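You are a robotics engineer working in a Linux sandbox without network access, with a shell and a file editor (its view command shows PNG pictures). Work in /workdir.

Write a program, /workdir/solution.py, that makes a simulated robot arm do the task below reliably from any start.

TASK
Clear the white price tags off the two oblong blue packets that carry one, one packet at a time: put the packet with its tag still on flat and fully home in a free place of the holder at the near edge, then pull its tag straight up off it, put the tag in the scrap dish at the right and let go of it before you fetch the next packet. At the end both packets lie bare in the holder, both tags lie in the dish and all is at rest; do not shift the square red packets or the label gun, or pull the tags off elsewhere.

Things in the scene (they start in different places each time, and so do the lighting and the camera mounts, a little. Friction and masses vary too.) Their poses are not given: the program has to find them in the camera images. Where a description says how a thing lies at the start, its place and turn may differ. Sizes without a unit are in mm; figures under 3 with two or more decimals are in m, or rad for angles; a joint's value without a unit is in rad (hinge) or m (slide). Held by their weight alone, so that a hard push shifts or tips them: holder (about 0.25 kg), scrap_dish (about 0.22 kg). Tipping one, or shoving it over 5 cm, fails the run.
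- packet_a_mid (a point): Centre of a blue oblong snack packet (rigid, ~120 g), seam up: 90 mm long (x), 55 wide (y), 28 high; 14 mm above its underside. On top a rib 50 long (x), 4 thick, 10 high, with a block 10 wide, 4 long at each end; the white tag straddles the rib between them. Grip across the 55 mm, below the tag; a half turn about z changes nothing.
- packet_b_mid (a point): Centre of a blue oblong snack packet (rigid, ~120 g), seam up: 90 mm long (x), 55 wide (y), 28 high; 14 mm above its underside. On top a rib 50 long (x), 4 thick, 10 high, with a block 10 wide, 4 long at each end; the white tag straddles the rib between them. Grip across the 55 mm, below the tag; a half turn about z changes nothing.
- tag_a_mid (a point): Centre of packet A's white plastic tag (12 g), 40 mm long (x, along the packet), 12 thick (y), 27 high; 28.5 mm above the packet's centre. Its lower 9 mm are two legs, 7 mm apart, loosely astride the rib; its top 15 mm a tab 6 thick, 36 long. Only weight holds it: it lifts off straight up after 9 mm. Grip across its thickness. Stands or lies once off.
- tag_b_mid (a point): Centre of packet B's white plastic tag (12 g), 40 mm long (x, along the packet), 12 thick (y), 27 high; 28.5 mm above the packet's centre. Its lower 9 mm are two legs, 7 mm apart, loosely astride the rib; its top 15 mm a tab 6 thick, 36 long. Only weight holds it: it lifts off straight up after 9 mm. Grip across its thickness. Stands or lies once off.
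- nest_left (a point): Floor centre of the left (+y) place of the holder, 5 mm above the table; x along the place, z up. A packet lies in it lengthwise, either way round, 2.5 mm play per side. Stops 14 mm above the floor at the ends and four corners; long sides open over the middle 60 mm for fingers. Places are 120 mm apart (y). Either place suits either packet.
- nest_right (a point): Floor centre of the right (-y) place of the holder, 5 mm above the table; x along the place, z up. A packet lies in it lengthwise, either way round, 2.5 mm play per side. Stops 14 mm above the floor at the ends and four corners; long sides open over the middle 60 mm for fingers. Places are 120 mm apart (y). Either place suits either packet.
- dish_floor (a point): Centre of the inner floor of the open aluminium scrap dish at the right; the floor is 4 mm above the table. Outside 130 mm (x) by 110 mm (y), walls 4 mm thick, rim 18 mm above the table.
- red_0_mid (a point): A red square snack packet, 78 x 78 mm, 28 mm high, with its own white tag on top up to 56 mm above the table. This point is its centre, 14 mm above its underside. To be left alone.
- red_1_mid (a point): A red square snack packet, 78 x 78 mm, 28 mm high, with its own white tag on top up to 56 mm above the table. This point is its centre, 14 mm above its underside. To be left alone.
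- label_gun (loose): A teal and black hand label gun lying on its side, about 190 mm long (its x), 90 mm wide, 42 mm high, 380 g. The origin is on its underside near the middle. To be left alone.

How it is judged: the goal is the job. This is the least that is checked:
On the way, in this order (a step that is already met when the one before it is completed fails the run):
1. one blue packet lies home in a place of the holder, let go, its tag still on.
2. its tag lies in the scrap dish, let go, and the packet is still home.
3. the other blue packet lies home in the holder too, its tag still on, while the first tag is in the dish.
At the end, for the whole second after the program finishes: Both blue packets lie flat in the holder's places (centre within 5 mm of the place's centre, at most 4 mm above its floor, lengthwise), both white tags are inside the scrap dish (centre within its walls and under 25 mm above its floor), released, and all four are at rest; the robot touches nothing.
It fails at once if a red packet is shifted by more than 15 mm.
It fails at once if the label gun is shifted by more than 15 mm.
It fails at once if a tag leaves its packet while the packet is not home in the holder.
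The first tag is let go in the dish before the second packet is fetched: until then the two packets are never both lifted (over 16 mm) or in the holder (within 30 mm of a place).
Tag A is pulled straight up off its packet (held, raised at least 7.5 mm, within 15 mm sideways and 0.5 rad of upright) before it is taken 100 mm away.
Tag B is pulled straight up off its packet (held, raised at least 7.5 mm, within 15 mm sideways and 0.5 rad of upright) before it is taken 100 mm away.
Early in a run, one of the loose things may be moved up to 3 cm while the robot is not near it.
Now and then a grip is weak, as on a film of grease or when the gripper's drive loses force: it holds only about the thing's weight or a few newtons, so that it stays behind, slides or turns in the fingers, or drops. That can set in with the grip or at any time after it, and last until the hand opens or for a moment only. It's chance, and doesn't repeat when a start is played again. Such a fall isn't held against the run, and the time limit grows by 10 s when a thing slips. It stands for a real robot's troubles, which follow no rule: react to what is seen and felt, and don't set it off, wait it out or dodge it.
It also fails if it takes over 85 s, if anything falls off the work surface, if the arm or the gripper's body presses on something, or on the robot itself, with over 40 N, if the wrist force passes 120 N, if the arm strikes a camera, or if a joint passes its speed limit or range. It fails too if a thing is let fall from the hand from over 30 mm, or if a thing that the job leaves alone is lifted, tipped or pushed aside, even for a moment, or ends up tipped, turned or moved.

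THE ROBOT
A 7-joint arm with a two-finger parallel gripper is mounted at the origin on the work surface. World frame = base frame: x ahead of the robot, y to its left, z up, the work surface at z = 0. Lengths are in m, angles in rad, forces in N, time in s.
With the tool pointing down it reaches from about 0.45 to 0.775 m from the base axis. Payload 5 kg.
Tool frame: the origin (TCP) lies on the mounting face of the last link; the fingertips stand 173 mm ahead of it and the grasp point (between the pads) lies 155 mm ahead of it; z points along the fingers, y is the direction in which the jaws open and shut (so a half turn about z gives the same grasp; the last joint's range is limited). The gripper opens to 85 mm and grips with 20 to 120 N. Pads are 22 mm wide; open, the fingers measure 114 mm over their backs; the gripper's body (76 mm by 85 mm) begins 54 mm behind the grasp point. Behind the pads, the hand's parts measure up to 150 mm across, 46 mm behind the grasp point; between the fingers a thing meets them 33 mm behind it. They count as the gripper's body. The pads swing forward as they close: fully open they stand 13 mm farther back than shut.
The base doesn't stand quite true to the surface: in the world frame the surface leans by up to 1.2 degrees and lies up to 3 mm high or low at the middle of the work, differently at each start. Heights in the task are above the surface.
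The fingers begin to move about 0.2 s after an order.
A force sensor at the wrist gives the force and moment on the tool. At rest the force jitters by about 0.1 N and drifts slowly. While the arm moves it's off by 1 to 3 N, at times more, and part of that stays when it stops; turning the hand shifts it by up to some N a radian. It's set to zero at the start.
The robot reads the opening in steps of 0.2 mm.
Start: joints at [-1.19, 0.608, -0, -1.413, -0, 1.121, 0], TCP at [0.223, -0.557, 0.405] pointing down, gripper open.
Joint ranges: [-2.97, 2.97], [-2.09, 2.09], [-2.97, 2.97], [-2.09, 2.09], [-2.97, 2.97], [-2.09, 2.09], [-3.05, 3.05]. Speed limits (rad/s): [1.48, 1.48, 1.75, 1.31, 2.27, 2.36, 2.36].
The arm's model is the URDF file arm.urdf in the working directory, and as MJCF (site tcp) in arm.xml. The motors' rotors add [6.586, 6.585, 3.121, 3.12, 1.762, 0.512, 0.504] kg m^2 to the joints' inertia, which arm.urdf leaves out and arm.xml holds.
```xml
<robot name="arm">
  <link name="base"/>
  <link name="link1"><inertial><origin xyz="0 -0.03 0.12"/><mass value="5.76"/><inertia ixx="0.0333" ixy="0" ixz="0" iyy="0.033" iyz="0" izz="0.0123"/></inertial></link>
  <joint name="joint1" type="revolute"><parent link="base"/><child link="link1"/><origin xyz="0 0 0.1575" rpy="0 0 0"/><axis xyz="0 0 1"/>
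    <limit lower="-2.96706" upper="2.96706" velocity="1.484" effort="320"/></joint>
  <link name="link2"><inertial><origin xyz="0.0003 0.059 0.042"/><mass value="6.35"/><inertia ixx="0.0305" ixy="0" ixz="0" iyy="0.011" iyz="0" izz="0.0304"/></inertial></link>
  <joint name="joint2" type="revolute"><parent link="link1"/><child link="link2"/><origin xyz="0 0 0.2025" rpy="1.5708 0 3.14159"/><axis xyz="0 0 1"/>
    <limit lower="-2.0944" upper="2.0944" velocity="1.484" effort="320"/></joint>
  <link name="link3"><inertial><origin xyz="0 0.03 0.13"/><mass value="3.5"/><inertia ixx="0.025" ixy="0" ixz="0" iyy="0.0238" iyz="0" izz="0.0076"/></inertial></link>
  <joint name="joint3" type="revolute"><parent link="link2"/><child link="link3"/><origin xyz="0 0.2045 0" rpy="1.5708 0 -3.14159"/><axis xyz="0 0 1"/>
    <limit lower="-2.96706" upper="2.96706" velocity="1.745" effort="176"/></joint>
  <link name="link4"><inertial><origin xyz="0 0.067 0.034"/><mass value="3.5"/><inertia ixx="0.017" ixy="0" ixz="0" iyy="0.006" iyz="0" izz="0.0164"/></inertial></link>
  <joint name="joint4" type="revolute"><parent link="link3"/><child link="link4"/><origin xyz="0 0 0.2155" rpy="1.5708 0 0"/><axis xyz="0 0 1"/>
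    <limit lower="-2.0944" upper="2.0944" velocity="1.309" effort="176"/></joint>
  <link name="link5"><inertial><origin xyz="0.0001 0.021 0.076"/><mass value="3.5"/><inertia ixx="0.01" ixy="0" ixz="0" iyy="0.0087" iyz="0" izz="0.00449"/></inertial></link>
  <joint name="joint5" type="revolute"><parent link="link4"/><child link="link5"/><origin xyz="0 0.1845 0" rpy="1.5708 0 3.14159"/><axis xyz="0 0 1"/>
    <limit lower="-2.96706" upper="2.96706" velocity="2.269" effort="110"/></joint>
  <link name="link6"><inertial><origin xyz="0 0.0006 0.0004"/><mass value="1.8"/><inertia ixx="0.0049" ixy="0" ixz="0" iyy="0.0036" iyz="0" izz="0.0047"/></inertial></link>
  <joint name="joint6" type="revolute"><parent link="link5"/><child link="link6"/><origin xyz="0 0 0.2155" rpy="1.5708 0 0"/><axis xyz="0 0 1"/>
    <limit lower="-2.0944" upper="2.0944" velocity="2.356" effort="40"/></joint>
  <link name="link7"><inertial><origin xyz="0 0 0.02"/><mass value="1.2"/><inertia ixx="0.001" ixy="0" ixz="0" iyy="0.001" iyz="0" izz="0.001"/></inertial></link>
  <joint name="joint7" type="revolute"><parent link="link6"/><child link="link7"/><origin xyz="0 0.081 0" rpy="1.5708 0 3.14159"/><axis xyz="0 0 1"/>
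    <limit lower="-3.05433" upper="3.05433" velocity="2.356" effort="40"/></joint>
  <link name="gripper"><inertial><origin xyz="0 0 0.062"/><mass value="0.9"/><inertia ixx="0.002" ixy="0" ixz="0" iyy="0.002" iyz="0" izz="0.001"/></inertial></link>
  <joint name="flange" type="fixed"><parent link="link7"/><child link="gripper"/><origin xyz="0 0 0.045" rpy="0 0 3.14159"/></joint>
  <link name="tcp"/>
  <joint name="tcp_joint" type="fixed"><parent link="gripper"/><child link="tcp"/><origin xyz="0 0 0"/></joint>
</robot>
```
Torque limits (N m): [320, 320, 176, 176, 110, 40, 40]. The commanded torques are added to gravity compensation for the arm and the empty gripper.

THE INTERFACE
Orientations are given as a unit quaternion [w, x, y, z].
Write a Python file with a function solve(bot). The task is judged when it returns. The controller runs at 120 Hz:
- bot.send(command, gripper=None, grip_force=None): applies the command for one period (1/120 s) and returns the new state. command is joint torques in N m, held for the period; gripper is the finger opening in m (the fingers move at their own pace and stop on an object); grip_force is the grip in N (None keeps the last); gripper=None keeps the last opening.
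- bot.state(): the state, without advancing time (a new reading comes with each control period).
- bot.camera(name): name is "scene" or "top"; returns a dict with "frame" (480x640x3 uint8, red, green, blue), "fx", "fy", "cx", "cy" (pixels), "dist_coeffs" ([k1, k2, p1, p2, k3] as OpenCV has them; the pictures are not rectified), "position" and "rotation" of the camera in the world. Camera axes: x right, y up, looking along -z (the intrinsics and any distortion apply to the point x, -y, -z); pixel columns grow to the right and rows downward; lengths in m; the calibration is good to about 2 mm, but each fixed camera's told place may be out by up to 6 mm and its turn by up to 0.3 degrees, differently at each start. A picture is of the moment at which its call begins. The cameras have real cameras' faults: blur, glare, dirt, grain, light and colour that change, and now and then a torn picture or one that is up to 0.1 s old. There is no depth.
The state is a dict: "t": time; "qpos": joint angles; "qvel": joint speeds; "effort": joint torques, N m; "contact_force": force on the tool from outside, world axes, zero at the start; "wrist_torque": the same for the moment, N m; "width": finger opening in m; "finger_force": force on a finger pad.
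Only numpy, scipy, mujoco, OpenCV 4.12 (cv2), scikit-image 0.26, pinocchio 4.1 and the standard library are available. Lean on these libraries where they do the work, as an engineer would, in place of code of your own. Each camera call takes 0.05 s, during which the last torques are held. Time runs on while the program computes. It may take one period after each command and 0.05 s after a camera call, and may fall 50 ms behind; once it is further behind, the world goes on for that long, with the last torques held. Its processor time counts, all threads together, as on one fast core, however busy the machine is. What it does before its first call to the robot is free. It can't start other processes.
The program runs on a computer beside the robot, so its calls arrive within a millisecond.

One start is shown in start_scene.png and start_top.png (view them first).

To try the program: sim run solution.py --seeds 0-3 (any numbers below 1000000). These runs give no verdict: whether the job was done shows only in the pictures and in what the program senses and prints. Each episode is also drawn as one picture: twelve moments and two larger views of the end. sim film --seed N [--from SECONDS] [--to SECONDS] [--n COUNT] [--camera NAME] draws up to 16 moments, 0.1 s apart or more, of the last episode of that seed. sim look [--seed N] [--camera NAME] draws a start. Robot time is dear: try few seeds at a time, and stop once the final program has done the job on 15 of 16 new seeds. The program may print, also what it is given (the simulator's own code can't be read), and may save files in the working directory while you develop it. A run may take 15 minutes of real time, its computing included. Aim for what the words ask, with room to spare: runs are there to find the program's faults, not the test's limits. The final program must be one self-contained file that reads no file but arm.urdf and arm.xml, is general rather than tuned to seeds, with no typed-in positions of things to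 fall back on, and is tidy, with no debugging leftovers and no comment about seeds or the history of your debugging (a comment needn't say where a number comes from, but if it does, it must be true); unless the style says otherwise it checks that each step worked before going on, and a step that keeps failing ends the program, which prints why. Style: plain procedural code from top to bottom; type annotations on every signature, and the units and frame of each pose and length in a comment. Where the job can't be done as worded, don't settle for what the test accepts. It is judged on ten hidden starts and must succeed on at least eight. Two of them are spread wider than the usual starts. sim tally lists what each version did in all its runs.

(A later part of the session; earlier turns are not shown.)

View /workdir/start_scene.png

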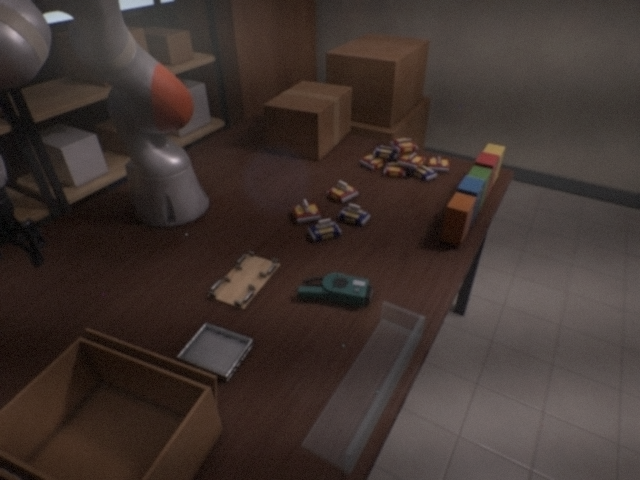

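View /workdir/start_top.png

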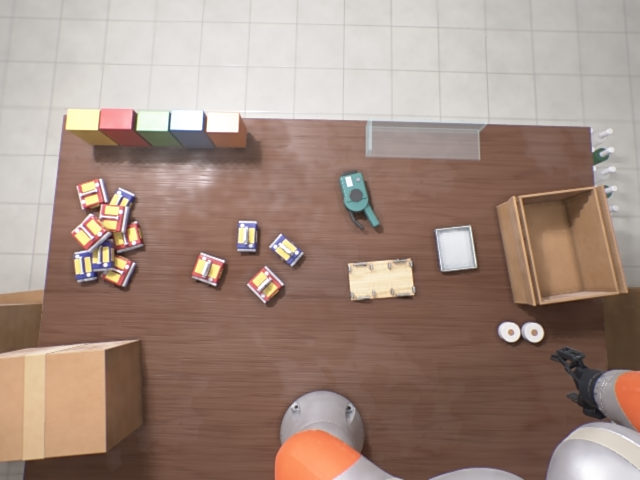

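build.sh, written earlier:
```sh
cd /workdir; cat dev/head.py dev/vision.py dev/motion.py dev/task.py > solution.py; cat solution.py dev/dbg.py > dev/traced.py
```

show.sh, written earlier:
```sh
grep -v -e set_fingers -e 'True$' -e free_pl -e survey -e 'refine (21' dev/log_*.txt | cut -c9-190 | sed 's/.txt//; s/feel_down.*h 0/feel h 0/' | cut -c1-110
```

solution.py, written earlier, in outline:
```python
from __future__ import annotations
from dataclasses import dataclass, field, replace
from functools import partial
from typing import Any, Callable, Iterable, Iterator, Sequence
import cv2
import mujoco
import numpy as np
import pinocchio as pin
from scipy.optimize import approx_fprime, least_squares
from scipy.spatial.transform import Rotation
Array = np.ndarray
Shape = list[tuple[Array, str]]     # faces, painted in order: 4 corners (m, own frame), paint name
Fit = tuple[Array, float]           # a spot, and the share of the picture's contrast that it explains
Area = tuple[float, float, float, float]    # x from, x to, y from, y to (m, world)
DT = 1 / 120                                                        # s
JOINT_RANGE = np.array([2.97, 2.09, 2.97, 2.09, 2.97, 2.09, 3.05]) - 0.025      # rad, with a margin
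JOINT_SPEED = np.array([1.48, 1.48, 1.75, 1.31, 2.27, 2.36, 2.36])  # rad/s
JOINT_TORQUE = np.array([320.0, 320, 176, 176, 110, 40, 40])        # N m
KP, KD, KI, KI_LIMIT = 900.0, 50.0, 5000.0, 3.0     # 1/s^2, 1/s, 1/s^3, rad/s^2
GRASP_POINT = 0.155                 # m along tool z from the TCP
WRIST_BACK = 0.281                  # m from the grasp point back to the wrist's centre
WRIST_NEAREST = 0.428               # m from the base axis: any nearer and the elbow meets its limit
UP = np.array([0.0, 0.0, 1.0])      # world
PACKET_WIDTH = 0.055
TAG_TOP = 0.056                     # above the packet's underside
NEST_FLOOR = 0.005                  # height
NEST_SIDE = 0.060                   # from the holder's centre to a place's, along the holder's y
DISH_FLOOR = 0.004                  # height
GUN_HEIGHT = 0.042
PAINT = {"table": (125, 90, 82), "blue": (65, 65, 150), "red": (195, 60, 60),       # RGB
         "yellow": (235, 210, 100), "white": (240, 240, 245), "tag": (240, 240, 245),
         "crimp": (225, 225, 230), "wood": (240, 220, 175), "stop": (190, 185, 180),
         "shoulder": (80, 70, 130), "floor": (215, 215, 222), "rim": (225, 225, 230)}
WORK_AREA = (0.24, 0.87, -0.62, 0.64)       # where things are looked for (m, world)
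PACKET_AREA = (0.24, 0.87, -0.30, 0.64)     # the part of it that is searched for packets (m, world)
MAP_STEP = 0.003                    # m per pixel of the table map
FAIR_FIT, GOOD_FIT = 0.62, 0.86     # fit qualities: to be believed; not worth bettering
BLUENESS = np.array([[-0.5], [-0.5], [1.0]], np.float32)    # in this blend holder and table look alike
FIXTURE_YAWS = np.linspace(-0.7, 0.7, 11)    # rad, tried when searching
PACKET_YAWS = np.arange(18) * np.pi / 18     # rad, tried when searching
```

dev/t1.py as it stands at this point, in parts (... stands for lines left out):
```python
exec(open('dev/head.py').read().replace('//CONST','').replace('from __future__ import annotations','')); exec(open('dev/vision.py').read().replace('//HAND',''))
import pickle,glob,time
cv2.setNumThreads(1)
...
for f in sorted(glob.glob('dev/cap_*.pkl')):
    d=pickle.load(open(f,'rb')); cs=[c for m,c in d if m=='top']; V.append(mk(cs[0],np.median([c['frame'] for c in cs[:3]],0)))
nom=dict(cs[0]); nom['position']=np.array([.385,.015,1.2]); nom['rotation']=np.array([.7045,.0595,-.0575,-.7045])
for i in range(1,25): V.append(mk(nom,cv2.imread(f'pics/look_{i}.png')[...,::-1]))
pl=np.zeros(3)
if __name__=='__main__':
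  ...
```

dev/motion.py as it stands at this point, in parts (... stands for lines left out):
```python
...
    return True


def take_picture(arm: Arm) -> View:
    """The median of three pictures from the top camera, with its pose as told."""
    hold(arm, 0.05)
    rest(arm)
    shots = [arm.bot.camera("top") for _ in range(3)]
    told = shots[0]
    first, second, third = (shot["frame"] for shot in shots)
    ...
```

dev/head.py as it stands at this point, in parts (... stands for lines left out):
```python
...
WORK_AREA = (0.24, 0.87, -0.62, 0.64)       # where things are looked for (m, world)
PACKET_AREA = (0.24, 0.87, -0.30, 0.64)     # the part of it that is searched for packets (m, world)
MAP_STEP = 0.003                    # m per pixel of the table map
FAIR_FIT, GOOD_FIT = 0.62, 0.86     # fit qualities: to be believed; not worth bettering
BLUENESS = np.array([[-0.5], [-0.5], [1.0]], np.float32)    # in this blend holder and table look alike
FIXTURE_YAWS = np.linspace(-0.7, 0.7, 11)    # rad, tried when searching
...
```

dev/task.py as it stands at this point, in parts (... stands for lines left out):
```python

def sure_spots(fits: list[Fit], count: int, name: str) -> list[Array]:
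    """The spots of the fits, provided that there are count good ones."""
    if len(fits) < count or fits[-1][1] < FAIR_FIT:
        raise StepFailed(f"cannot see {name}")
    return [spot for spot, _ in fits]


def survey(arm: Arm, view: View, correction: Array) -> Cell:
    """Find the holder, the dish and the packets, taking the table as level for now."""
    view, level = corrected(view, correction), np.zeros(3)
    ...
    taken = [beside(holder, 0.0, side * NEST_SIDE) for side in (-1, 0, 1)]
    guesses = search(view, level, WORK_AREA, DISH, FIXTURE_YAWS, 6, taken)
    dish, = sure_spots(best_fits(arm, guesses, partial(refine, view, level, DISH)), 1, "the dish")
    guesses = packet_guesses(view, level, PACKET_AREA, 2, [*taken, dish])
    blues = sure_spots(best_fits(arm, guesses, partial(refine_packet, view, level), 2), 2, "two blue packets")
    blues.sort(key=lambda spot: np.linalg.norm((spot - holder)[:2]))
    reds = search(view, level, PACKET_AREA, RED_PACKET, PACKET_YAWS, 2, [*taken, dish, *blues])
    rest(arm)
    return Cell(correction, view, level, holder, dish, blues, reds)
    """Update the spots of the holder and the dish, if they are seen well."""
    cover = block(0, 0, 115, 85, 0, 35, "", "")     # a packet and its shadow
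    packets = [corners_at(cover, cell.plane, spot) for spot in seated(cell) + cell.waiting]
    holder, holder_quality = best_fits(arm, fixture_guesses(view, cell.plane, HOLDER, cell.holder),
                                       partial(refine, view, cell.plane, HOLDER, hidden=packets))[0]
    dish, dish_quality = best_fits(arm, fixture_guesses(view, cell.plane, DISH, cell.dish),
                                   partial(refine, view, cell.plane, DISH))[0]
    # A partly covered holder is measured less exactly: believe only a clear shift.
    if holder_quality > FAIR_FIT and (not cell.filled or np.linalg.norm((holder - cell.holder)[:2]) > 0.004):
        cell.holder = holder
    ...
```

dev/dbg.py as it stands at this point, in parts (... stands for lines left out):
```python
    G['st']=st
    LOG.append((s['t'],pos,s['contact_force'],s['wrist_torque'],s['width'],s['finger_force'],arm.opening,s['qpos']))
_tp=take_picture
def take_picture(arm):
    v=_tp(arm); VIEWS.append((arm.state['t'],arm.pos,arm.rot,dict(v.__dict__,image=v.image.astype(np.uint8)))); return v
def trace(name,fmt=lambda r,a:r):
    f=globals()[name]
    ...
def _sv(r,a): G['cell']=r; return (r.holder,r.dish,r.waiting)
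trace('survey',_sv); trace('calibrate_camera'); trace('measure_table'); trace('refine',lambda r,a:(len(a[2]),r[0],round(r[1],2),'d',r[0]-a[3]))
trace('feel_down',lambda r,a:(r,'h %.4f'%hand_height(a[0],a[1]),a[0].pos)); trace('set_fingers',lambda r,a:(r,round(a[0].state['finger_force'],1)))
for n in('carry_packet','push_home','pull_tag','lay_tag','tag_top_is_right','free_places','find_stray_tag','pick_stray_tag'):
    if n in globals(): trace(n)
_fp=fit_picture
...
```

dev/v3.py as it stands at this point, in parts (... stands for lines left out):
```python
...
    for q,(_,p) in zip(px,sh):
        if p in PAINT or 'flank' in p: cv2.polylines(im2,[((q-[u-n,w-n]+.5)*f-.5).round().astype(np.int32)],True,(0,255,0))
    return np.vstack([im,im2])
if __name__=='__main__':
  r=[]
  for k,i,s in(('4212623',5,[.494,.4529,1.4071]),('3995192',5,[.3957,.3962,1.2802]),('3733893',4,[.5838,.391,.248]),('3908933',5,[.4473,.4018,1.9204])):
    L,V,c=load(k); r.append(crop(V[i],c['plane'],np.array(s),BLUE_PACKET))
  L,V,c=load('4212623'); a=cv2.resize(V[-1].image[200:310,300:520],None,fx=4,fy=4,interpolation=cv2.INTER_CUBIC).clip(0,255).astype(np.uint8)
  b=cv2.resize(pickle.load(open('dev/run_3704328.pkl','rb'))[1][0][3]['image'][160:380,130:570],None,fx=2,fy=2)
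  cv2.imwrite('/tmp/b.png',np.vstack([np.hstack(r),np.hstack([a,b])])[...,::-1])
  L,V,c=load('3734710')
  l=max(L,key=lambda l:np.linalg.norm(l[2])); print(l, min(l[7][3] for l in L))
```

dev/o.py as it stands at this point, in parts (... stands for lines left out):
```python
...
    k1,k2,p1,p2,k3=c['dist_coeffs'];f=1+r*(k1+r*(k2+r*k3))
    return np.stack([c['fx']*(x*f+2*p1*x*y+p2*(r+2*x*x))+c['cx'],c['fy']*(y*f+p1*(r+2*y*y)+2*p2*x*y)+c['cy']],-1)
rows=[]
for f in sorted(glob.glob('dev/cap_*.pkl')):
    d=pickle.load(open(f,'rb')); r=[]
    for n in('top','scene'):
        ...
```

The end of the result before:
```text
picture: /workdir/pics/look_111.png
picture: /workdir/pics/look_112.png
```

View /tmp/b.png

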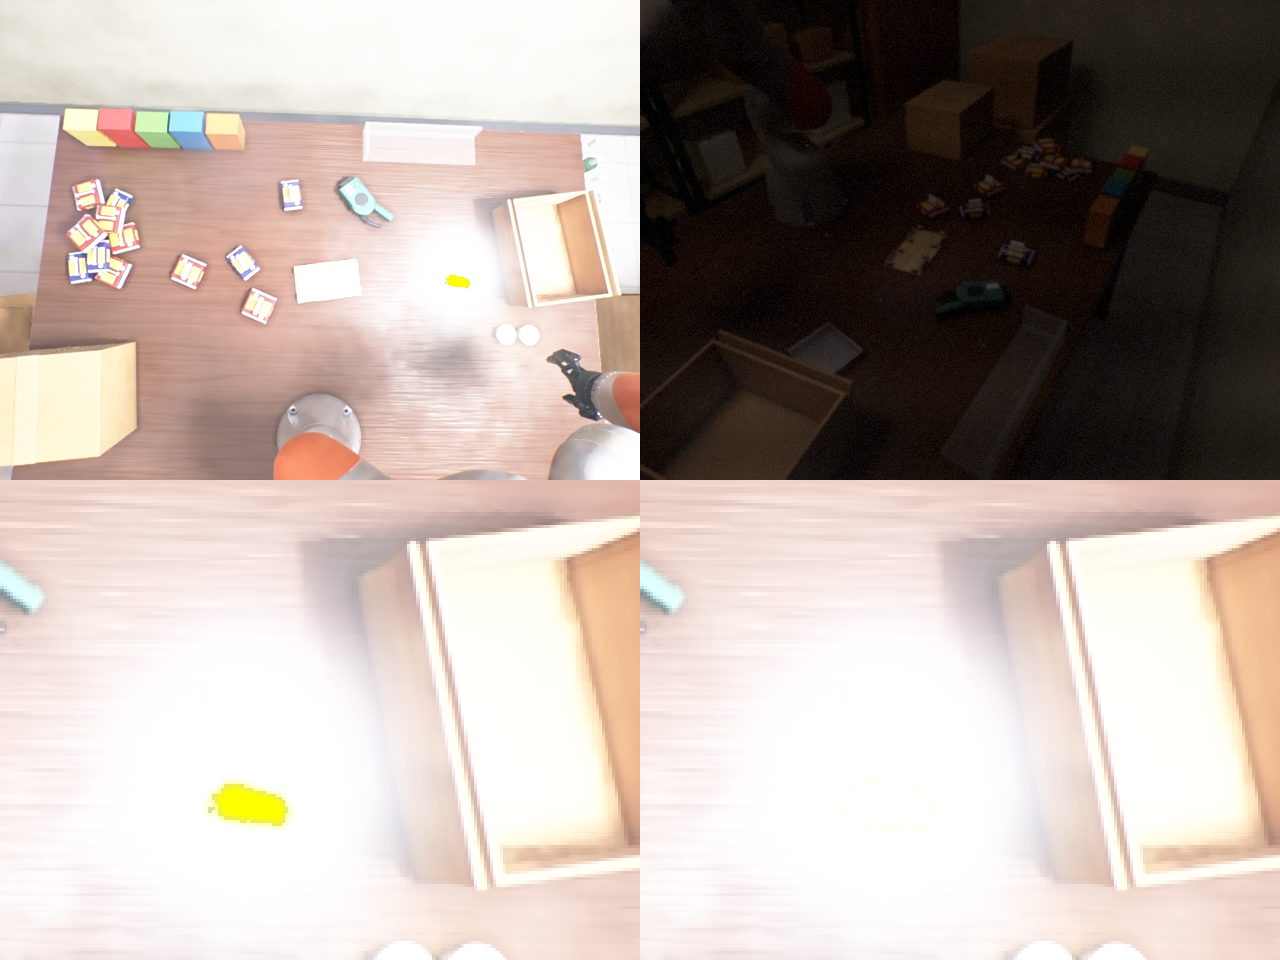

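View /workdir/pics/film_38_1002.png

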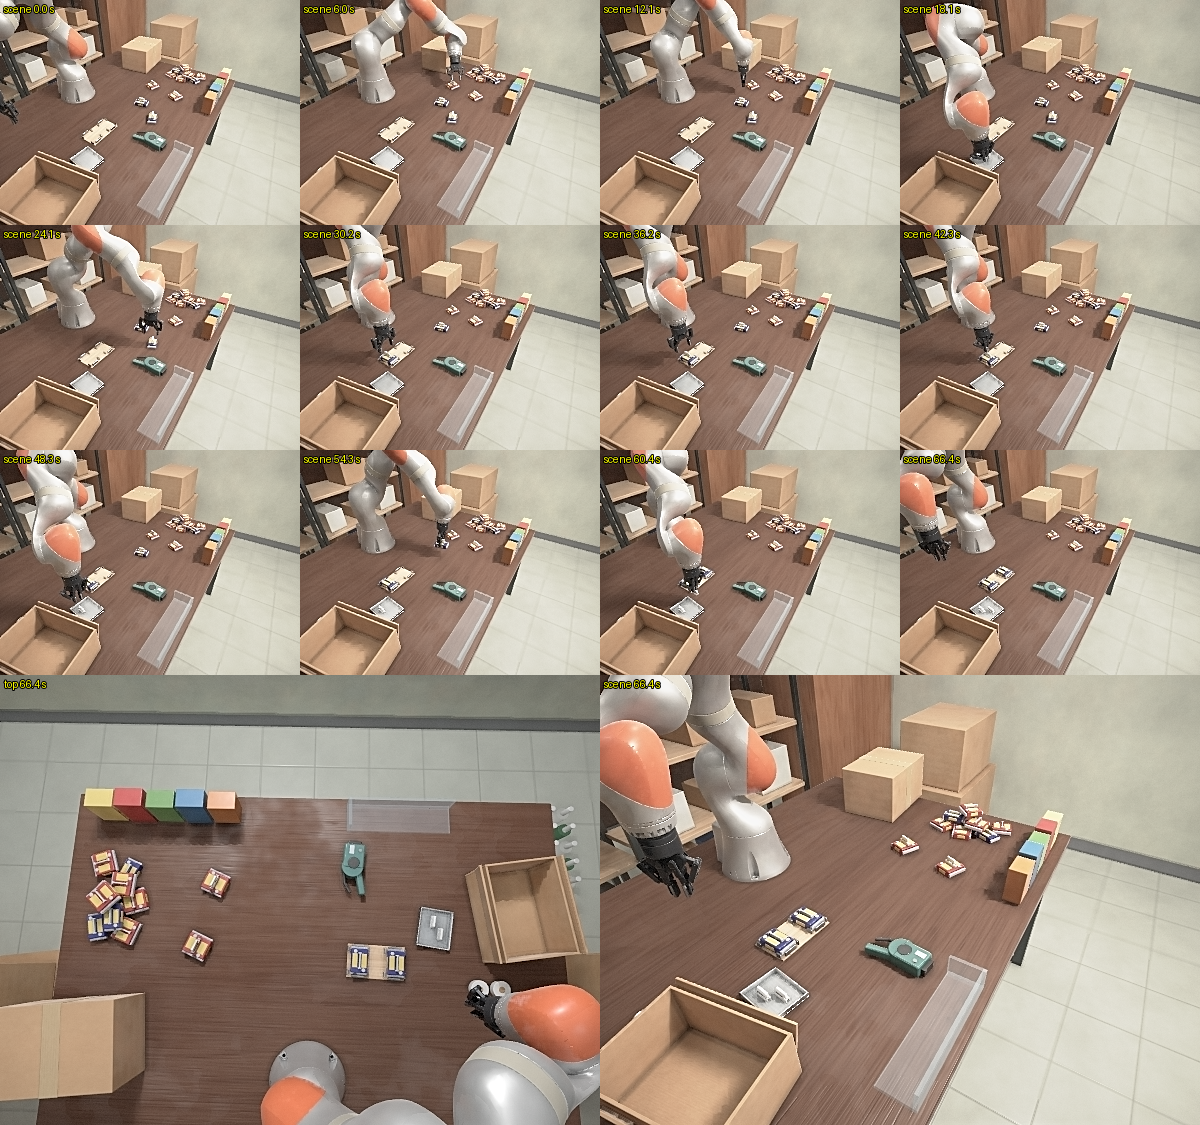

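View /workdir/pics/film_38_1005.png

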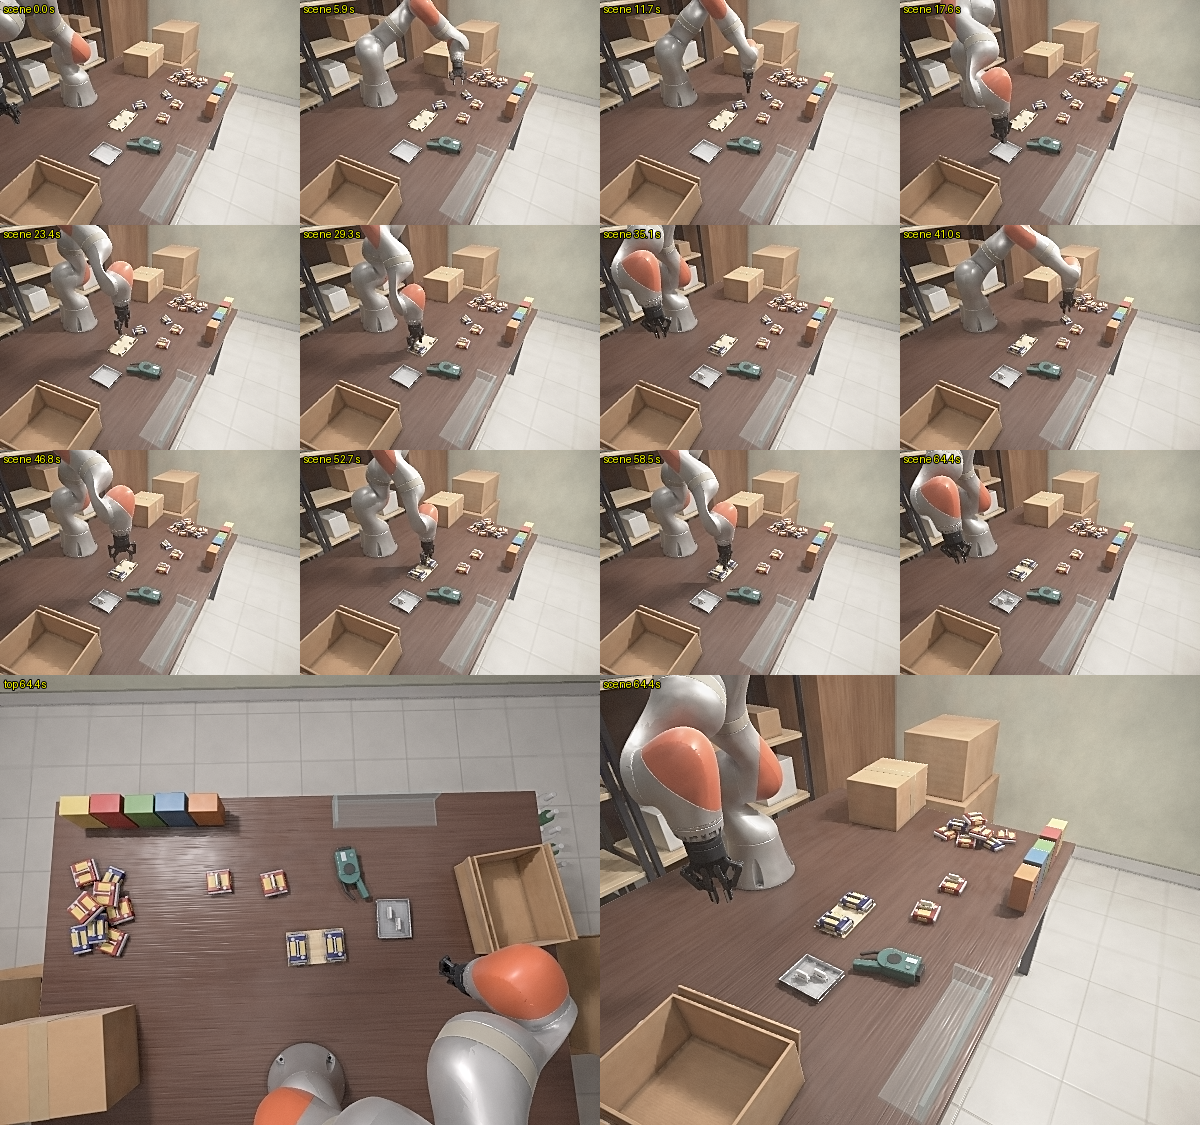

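```bash
cd /workdir; python3 - <<'E'
exec(open('dev/ed.py').read())
h='dev/head.py';v='dev/vision.py';t='dev/task.py';m='dev/motion.py'
sub(m,('def take_picture(arm: Arm) -> View:\n    """The median of three pictures from the top camera, with its pose as told."""','def take_picture(arm: Arm, camera: str = "top") -> View:\n    """The median of three pictures from a camera, with its pose as told."""'),('camera("top")','camera(camera)'))
sub(h,("FAIR_FIT, GOOD_FIT = 0.62, 0.86     # fit qualities: to be believed; not worth bettering","FAIR_FIT, CLEAR_FIT, GOOD_FIT = 0.62, 0.80, 0.86    # fit qualities: usable, beyond doubt, not worth bettering"))
between(t,'def survey','    guesses = packet_guesses(view, level','''def fit_fixtures(arm: Arm, view: View, plane: Array, last: Sequence[Array],
                 hidden: Sequence[Array]) -> list[Fit]:
    """The holder and the dish in one view: near their last spots if there are any, else anywhere."""
    fits: list[Fit] = []
    for index, shape in enumerate((HOLDER, DISH)):
        taken = [beside(spot, 0.0, side * NEST_SIDE)
                 for spot, quality in fits if quality > FAIR_FIT for side in (-1, 0, 1)]
        guesses = (fixture_guesses(view, plane, shape, last[index]) if last
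                   else search(view, plane, WORK_AREA, shape, FIXTURE_YAWS, 5, taken))
        fits += best_fits(arm, guesses, partial(refine, view, plane, shape, hidden=hidden))
    return fits


def find_fixtures(arm: Arm, view: View, plane: Array, last: Sequence[Array] = (),
                  hidden: Sequence[Array] = ()) -> list[Fit]:
    """Like fit_fixtures in the top view, but the scene camera steps in for one that glare hides."""
    fits = fit_fixtures(arm, view, plane, last, hidden)
    if min(quality for _, quality in fits) > CLEAR_FIT:
        return fits
    oblique = fit_fixtures(arm, take_picture(arm, "scene"), plane, last, hidden)
    for this, other in ((0, 1), (1, 0)):
        spot, quality = oblique[this]
        if fits[this][1] < min(quality, CLEAR_FIT):
            if last and min(fits[other][1], oblique[other][1]) > CLEAR_FIT:
                spot = spot + (fits[other][0] - oblique[other][0]) * [1, 1, 0]      # the camera's own error
            fits[this] = spot, quality
    return fits


def survey(arm: Arm, view: View, correction: Array) -> Cell:
    """Find the holder, the dish and the packets, taking the table as level for now."""
    view, level = corrected(view, correction), np.zeros(3)
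    holder, dish = sure_spots(find_fixtures(arm, view, level), 2, "the holder and the dish")
    taken = [dish, *[beside(holder, 0.0, side * NEST_SIDE) for side in (-1, 0, 1)]]
''')
sub(t,("2, [*taken, dish])","2, taken)"),("[*taken, dish, *blues]","taken + blues"),("fits[-1][1] < FAIR_FIT:","min(quality for _, quality in fits) < FAIR_FIT:"))
between(t,'    holder, holder_quality = best_fits','    # A partly','''    (holder, holder_quality), (dish, dish_quality) = find_fixtures(arm, view, cell.plane,
                                                                   [cell.holder, cell.dish], packets)
''')
sub('dev/dbg.py',("def take_picture(arm):\n    v=_tp(arm)","def take_picture(arm,*a):\n    v=_tp(arm,*a)"),("'tag_top_is_right'","'feel_tag_top','find_fixtures'"))
E
sh dev/build.sh; cat > dev/t7.py <<'E'
exec(open('dev/v3.py').read().split("if __name__")[0])
import solution as S,time; S.rest=lambda a:None; cv2.setNumThreads(1)
from multiprocessing import Pool
def mk(c,im): return View(im.astype(np.float32),np.array([[c['fx'],0,c['cx']],[0,c['fy'],c['cy']],[0,0,1]]),np.array(c['dist_coeffs']),np.array(c['position']),Rotation.from_quat(c['rotation'],scalar_first=True).as_matrix()@np.diag([1.,-1,-1]))
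V=[];T=[]
for f in sorted(glob.glob('dev/cap_*.pkl')):
    d=pickle.load(open(f,'rb'))
    for n,l in(('scene',V),('top',T)):
        cs=[c for m,c in d if m==n]; l.append(mk(cs[0],np.median([c['frame'] for c in cs[:3]],0)))
R=Rotation.from_matrix([v.rot for v in V]).mean().as_matrix(); P=np.mean([v.pos for v in V],0)
V+=[replace(V[0],image=cv2.imread(f'pics/look_{i}.png')[...,::-1].astype(np.float32),pos=P,rot=R) for i in list(range(25,49))+[110,112]]
def job(k):
    v=V[k];pl=np.zeros(3);t=time.process_time();f=fit_fixtures(None,v,pl,(),()); t=time.process_time()-t
    im=(v.image*70/v.image[200:380,200:400].mean()).clip(0,255).astype(np.uint8)
    for (s,q),l,w in zip(f,(110,130),(190,110)): cv2.polylines(im,[project(v,corners_at(patch(0,0,l,w,10,''),pl,s))[0].round().astype(np.int32)],True,(0,255,0))
    e=[(a[0]-b[0])*1e3 for a,b in zip(f,fit_fixtures(None,T[k],pl,(),()))] if k<4 else ''
    return k,round(t,1),[round(q,2) for _,q in f],e,im[190:430,120:440]
with Pool(4) as p: o=p.map(job,range(len(V)))
for x in o: print(*x[:4])
cv2.imwrite('/tmp/b.png',np.vstack([np.hstack([x[4] for x in o[i:i+6]]) for i in range(0,30,6)])[...,::-1])
E
export OMP_NUM_THREADS=1 OPENBLAS_NUM_THREADS=1; python3 dev/t7.py; sim film --seed 1002 --from 26 --to 32 --n 16; sim film --seed 1005 --from 41 --to 44 --n 8
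```

View /tmp/b.png

```text
0 2.3 [0.94, 0.82] [array([ 5.5241, -4.7245, 19.2201]), array([-6.8207,  6.9113, -0.642 ])]
1 0.8 [0.97, 0.88] [array([-6.754 ,  1.5471, 16.5519]), array([-16.0636,  11.2881,   3.2481])]
2 1.0 [0.92, 0.89] [array([-12.3705,   7.3717,   5.3466]), array([-17.0876,   7.1479,  22.7096])]
3 0.8 [0.92, 0.98] [array([  6.4649, -10.1664,   5.6581]), array([  6.1971, -10.7963, -10.4713])]
4 1.0 [0.94, 0.88] 
5 1.1 [0.87, 0.87] 
6 0.9 [0.95, 0.9] 
7 2.3 [0.93, 0.8] 
8 1.5 [0.92, 0.82] 
9 1.2 [0.91, 0.94] 
10 1.2 [0.94, 0.79] 
11 0.8 [0.97, 0.94] 
12 0.9 [0.94, 0.89] 
13 0.7 [0.98, 0.88] 
14 0.7 [0.97, 0.92] 
15 1.5 [0.96, 0.72] 
16 1.0 [0.92, 0.86] 
17 1.1 [0.89, 0.92] 
18 0.7 [0.97, 0.88] 
19 1.9 [0.94, 0.84] 
20 1.3 [0.97, 0.79] 
21 1.8 [0.96, 0.85] 
22 0.9 [0.98, 0.9] 
23 2.3 [0.94, 0.86] 
24 1.5 [0.96, 0.83] 
25 1.0 [0.96, 0.92] 
26 1.5 [0.97, 0.83] 
27 0.8 [0.97, 0.93] 
28 2.1 [0.96, 0.85] 
29 2.3 [0.95, 0.7] 
picture: /workdir/pics/part_2_1002.png
picture: /workdir/pics/part_3_1005.png
```

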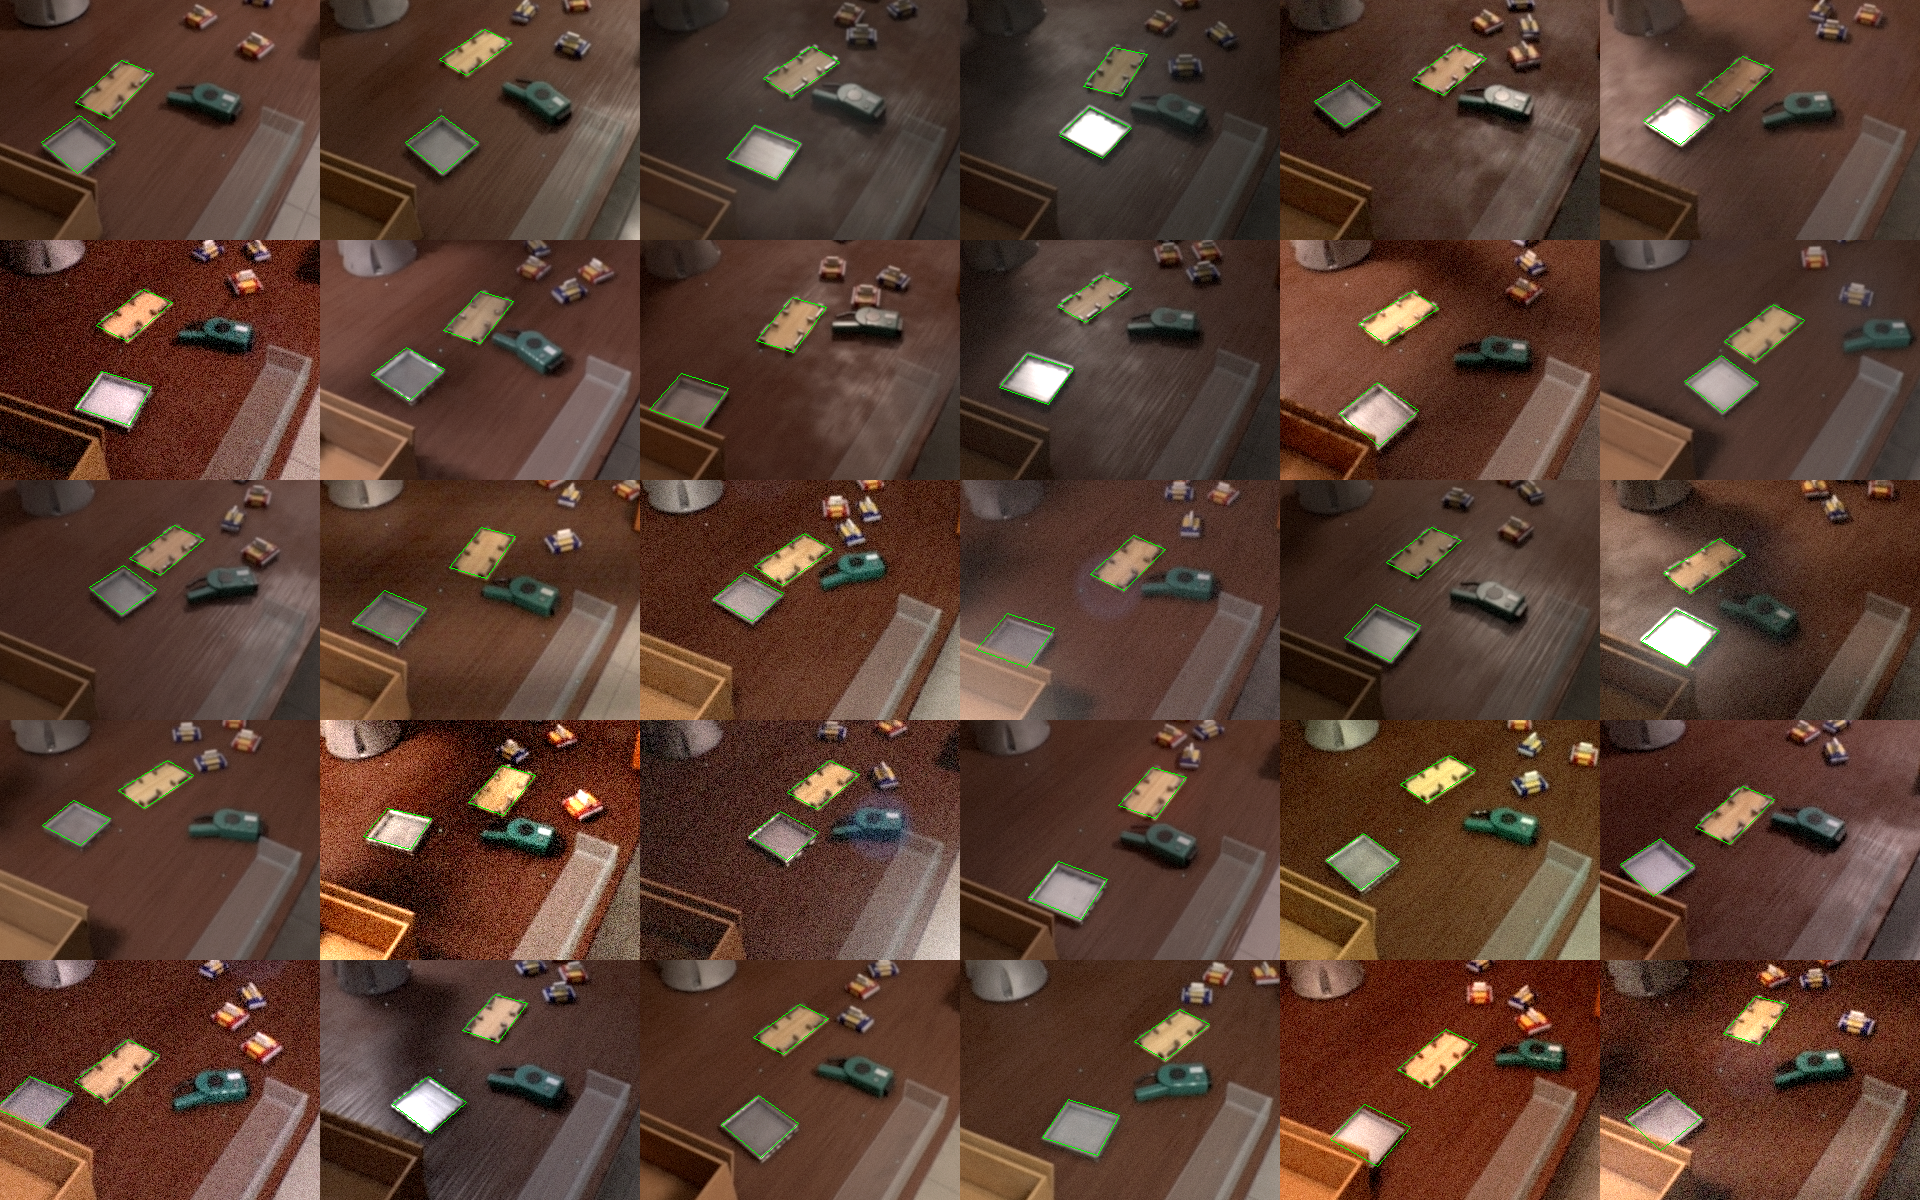

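View /workdir/pics/part_2_1002.png

View /workdir/pics/part_3_1005.png

```bash
cd /workdir; python3 - <<'E'
exec(open('dev/ed.py').read())
sub('dev/task.py',("        if fits[this][1] < min(quality, CLEAR_FIT):\n","        if fits[this][1] <= CLEAR_FIT and quality > FAIR_FIT:\n"))
E
sh dev/build.sh; rm dev/log_*; sim run dev/traced.py --seeds 1001-1002; sh dev/show.sh; grep -h find_fix dev/log_*
```

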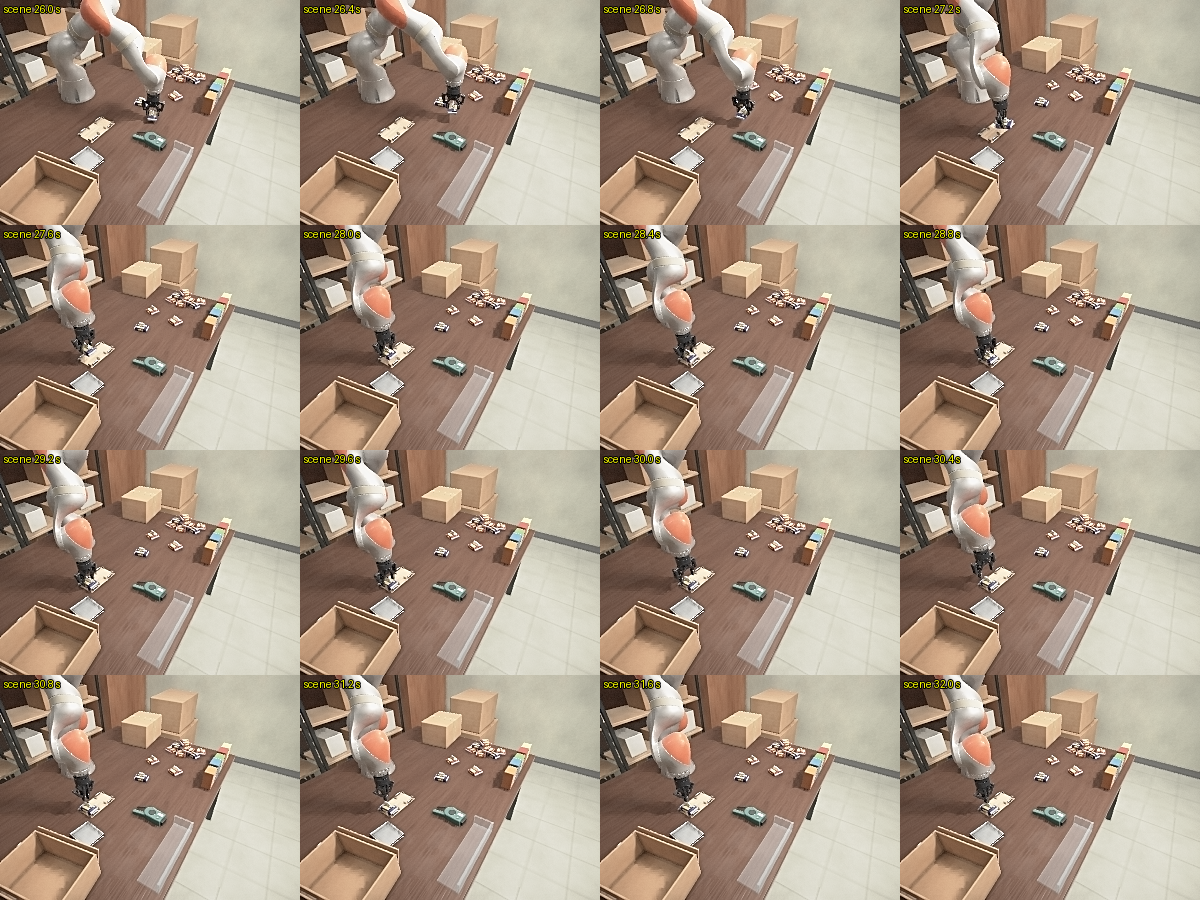

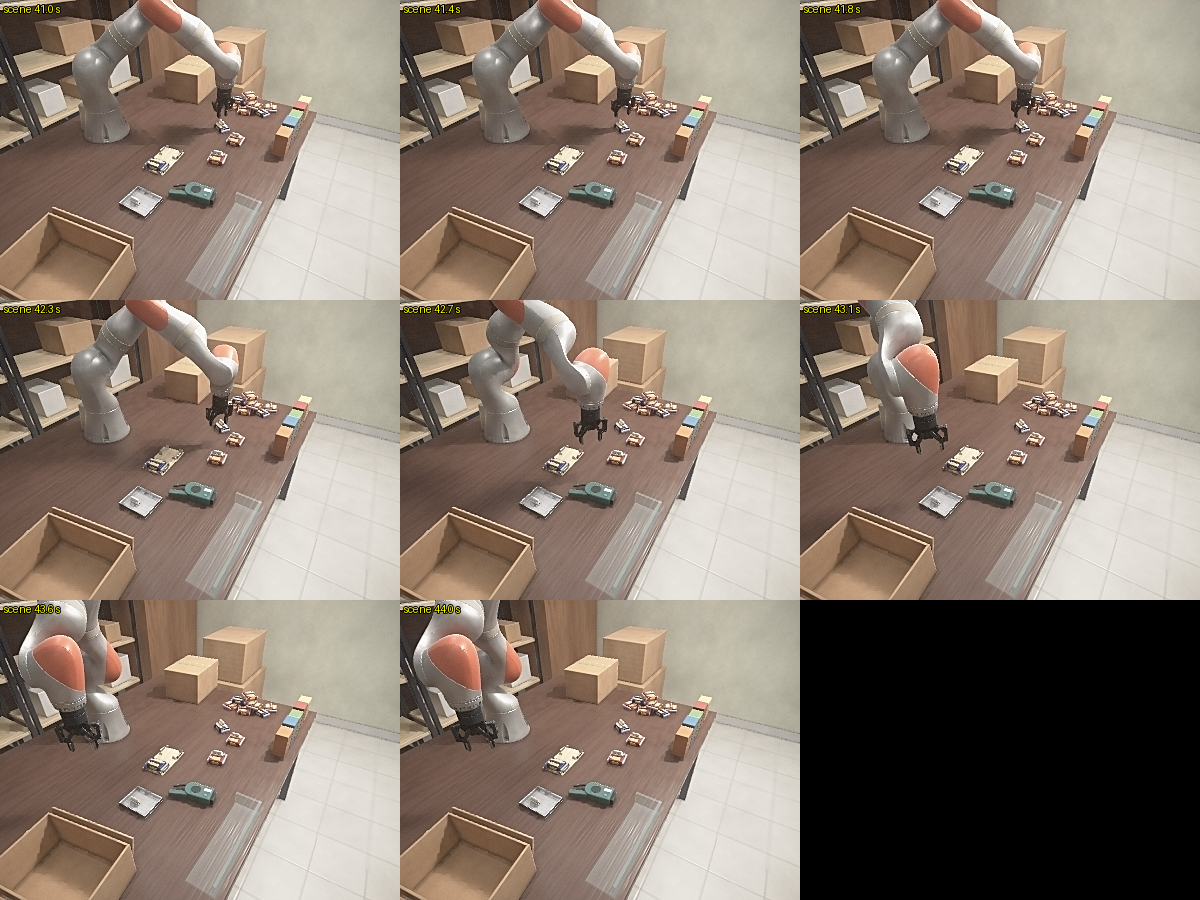

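```text
seed 1001: ran (58.08 s, 13.56 s of it while the program computed)
  peaks (forces smoothed over 0.04 s; joint_speed as a share of its limit): {'wrist_N': 38.18, 'joint_speed': 0.76}
  printed:
    The packet slipped or did not go home.
    The packet slipped or did not go home.
    The next packet is not to be seen lying flat.
    The next packet is not to be seen lying flat.
    Stopped: no packet went home in the holder in 4 attempts.
    key 4050765
seed 1002: ran (66.9 s, 3.74 s of it while the program computed)
  peaks (forces smoothed over 0.04 s; joint_speed as a share of its limit): {'wrist_N': 16.16, 'joint_speed': 0.81}
  printed:
    The packet slipped or did not go home.
    Done: both packets are seen in the holder and both tags went into the dish.
    key 3890337
seed 1001 drawn, picture: /workdir/pics/film_40_1001.png
seed 1002 drawn, picture: /workdir/pics/film_40_1002.png
2 run
3890337:      hand [ 1.8375 -1.1526] 0.67
3890337:      hand [-0.2955  0.2008] 0.80
3890337:      hand [-0.2819  0.5462] 0.88
3890337:  5.9 calibrate_camera [-0.0008  0.0025 -0.0031  0.0018  0.001  -0.0016]
3890337:  6.2 refine (65, ([ 0.4066, -0.2263, -0.0404]), 0.96, 'd', ([-0.0014,  0.0007, -0.0404]))
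3890337:  7.5 find_fixtures [(([ 0.4066, -0.2263, -0.0404]), 0.9628163059044229), (([ 0.4955, -0.4203, -0.1542
3890337:  7.8 refine (36, ([0.468 , 0.1316, 0.2297]), 0.96, 'd', ([ 0.    , -0.0004,  0.0552]))
3890337:  8.2 refine (36, ([0.6119, 0.0328, 1.9898]), 0.94, 'd', ([-0.0061, -0.0002,  0.0699]))
3890337: 11.8 feel h 0.0178', ([0.408 , 0.253 , 0.0176]))
3890337: 15.6 feel h 0.0186', ([ 0.744 , -0.014 ,  0.0184]))
3890337: 18.4 feel h 0.0273', ([ 0.4955, -0.4203,  0.0272]))
3890337: 18.9 measure_table [ 0.0037 -0.0047 -0.0089]
3890337: 20.4 refine (36, ([0.6117, 0.0325, 1.9856]), 0.94, 'd', ([-0.0052, -0.0022,  0.0658]))
3890337: 21.2 refine (65, ([ 0.3794, -0.2195, -0.0393]), 0.96, 'd', ([-0.0273,  0.0068,  0.0011]))
3890337: 22.6 find_fixtures [(([ 0.3794, -0.2195, -0.0393]), 0.9605630369187761), (([ 0.4954, -0.4192, -0.1509
3890337: 29.1 feel h 0.0380', ([ 0.3772, -0.2792,  0.0423]))
3890337: 29.4 feel h 0.0376', ([ 0.3772, -0.2792,  0.0419]))
3890337: 29.4 push_home False
3890337: 32.1 feel h 0.0823', ([ 0.3774, -0.2788,  0.0866]))
3890337: 32.8 feel_tag_top 0.0030660627407584212
3890337: 34.5 refine (36, ([ 0.3784, -0.2794, -0.038 ]), 0.89, 'd', ([-0.0011,  0.0062, -0.038 ]))
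3890337: 35.3 refine (65, ([ 0.3792, -0.2196, -0.0391]), 0.96, 'd', ([-0.0001, -0.    ,  0.0002]))
3890337: 35.6 find_fixtures [(([ 0.3792, -0.2196, -0.0391]), 0.964850745742601), (([ 0.4955, -0.4193, -0.1493]
3890337: 39.8 feel h 0.0392', ([ 0.3771, -0.2792,  0.0436]))
3890337: 40.1 feel h 0.0389', ([ 0.3771, -0.2792,  0.0432]))
3890337: 40.1 push_home False
3890337: 42.9 feel h 0.0793', ([ 0.3773, -0.2788,  0.0836]))
3890337: 43.6 feel_tag_top 8.443508224137419e-05
3890337: 47.4 feel h 0.0371', ([ 0.4738, -0.4298,  0.0423]))
3890337: 49.6 refine (36, ([0.4677, 0.1317, 0.2408]), 0.96, 'd', ([-0.0023, -0.0019,  0.0663]))
3890337: 50.5 refine (65, ([ 0.3792, -0.2196, -0.0391]), 0.97, 'd', ([0., 0., 0.]))
3890337: 50.9 find_fixtures [(([ 0.3792, -0.2196, -0.0391]), 0.9671352951724455), (([ 0.4952, -0.42  , -0.1547
3890337: 57.6 feel h 0.0324', ([ 0.3817, -0.1593,  0.0356]))
3890337: 62.8 feel h 0.0371', ([ 0.5173, -0.4089,  0.0419]))
3890337: 64.9 refine (26, ([ 0.3781, -0.2801, -0.0409]), 0.78, 'd', ([ 0.0012, -0.0006, -0.0019]))
3890337: 65.2 refine (26, ([ 0.3818, -0.1599, -0.062 ]), 0.56, 'd', ([ 0.0002, -0.0003, -0.0229]))
4050765:      hand [ 0.4616 -0.1817] 0.57
4050765:      hand [ 0.8858 -0.0813] 0.85
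4050765:      hand [ 0.3919 -0.6601] 0.82
4050765:  6.0 calibrate_camera [-0.0013  0.0016  0.0039  0.0012  0.0005  0.0019]
4050765:  6.2 refine (65, ([ 0.448 , -0.0161,  0.1439]), 0.96, 'd', ([0.001 , 0.0009, 0.0039]))
4050765: 10.5 refine (65, ([ 0.4449, -0.0136,  0.1556]), 0.95, 'd', ([0.0039, 0.0004, 0.0156]))
4050765: 13.8 find_fixtures [(([ 0.448 , -0.0161,  0.1439]), 0.9646615499685898), (([ 0.3279,  0.2174, -0.4275
4050765: 14.1 refine (36, ([0.4955, 0.2362, 0.7037]), 0.92, 'd', ([ 0.0005, -0.0008,  0.0055]))
4050765: 14.4 refine (36, ([0.7067, 0.098 , 0.1555]), 0.89, 'd', ([-0.0013, -0.001 , -0.019 ]))
4050765: 17.5 feel h 0.0229', ([0.327 , 0.367 , 0.0228]))
4050765: 20.8 feel h 0.0163', ([ 0.609 , -0.002 ,  0.0161]))
4050765: 23.8 feel h 0.0221', ([0.3279, 0.2174, 0.022 ]))
4050765: 24.3 measure_table [-0.0126  0.0175  0.0311]
4050765: 26.1 refine (36, ([0.5062, 0.2294, 0.7281]), 0.65, 'd', ([-0.0002,  0.0003,  0.03  ]))
4050765: 26.7 refine (36, ([0.4293, 0.173 , 0.0217]), 0.44, 'd', ([-0.0052, -0.0022,  0.0217]))
4050765: 27.2 refine (36, ([0.5093, 0.2354, 0.6766]), 0.61, 'd', ([-0.0002,  0.0003, -0.0215]))
4050765: 27.6 refine (36, ([0.4988, 0.2227, 0.698 ]), 0.64, 'd', ([ 0.    ,  0.    , -0.0002]))
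4050765: 27.9 refine (36, ([0.5141, 0.2356, 0.6981]), 0.65, 'd', ([-0., -0.,  0.]))
4050765: 28.2 refine (65, ([ 0.4486, -0.0192,  0.1465]), 0.55, 'd', ([ 0.0006, -0.0031,  0.0026]))
4050765: 28.6 refine (65, ([ 0.4494, -0.0193,  0.1337]), 0.56, 'd', ([-0.0036,  0.0068,  0.0898]))
4050765: 31.5 refine (65, ([ 0.4414, -0.0088,  0.1371]), 0.95, 'd', ([-0.0065,  0.0073, -0.0068]))
4050765: 32.8 find_fixtures [(([ 0.4414, -0.0088,  0.1371]), 0.952496634180991), (([ 0.3281,  0.2151, -0.4409]
4050765: 34.2 carry_packet False
4050765: 36.3 refine (36, ([0.6101, 0.1019, 1.4695]), 0.64, 'd', ([-0.0001,  0.0025,  0.0733]))
4050765: 37.1 refine (36, ([ 0.4278,  0.1584, -0.2201]), 0.47, 'd', ([-0.0054, -0.0161, -0.2201]))
4050765: 38.1 refine (36, ([0.6103, 0.1035, 1.4738]), 0.64, 'd', ([-0.003,  0.004, -0.097]))
4050765: 38.6 refine (36, ([0.6101, 0.101 , 1.4933]), 0.65, 'd', ([0.0016, 0.0114, 0.0971]))
4050765: 39.5 refine (36, ([0.6105, 0.1092, 1.4437]), 0.64, 'd', ([-0.0015, -0.0001,  0.0474]))
4050765: 39.9 refine (65, ([ 0.4509, -0.0208,  0.106 ]), 0.54, 'd', ([ 0.0094, -0.0119, -0.0311]))
4050765: 40.8 refine (65, ([ 0.4494, -0.0202,  0.1329]), 0.55, 'd', ([-0.0031,  0.0077,  0.0958]))
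4050765: 43.6 refine (65, ([ 0.4414, -0.0088,  0.1371]), 0.95, 'd', ([0., 0., 0.]))
4050765: 44.3 find_fixtures [(([ 0.4414, -0.0088,  0.1371]), 0.9483938150828557), (([ 0.3282,  0.2154, -0.4506
4050765: 47.0 carry_packet False
4050765: 50.0 refine (36, ([0.7587, 0.2359, 1.6311]), 0.48, 'd', ([-0.0008, -0.0014,  0.0603]))
4050765: 50.6 refine (36, ([0.6397, 0.093 , 0.0064]), 0.23, 'd', ([ 0.0003, -0.0003,  0.0064]))
4050765: 50.9 refine (36, ([0.7587, 0.2379, 1.7111]), 0.44, 'd', ([-0.0038,  0.0006, -0.0343]))
4050765: 51.4 refine (36, ([0.7595, 0.2266, 1.6041]), 0.52, 'd', ([-0.    , -0.0007,  0.0333]))
4050765: 51.7 refine (36, ([0.757 , 0.249 , 1.6269]), 0.42, 'd', ([-0.0025,  0.0017,  0.0561]))
4050765: 54.4 refine (36, ([0.7587, 0.2364, 1.6324]), 0.46, 'd', ([-0.0008, -0.0008,  0.0616]))
4050765: 55.0 refine (36, ([0.6425, 0.0932, 0.    ]), 0.22, 'd', ([0., 0., 0.]))
4050765: 55.2 refine (36, ([0.7583, 0.2373, 1.701 ]), 0.45, 'd', ([-0.0042,  0.0001, -0.0443]))
4050765: 55.7 refine (36, ([0.7594, 0.227 , 1.6083]), 0.51, 'd', ([-0.0001, -0.0003,  0.0375]))
4050765: 56.2 refine (36, ([0.7571, 0.247 , 1.6248]), 0.42, 'd', ([-0.0023, -0.0003,  0.054 ]))
  7.5 find_fixtures [(([ 0.4066, -0.2263, -0.0404]), 0.9628163059044229), (([ 0.4955, -0.4203, -0.1542]), 0.9420273183615231)]
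 22.6 find_fixtures [(([ 0.3794, -0.2195, -0.0393]), 0.9605630369187761), (([ 0.4954, -0.4192, -0.1509]), 0.9421402951164459)]
 35.6 find_fixtures [(([ 0.3792, -0.2196, -0.0391]), 0.964850745742601), (([ 0.4955, -0.4193, -0.1493]), 0.9348950980398422)]
 50.9 find_fixtures [(([ 0.3792, -0.2196, -0.0391]), 0.9671352951724455), (([ 0.4952, -0.42  , -0.1547]), 0.9142070464852601)]
 13.8 find_fixtures [(([ 0.448 , -0.0161,  0.1439]), 0.9646615499685898), (([ 0.3279,  0.2174, -0.4275]), 0.6889081811731739)]
 32.8 find_fixtures [(([ 0.4414, -0.0088,  0.1371]), 0.952496634180991), (([ 0.3281,  0.2151, -0.4409]), 0.6916156945529605)]
 44.3 find_fixtures [(([ 0.4414, -0.0088,  0.1371]), 0.9483938150828557), (([ 0.3282,  0.2154, -0.4506]), 0.698261564421239)]
```

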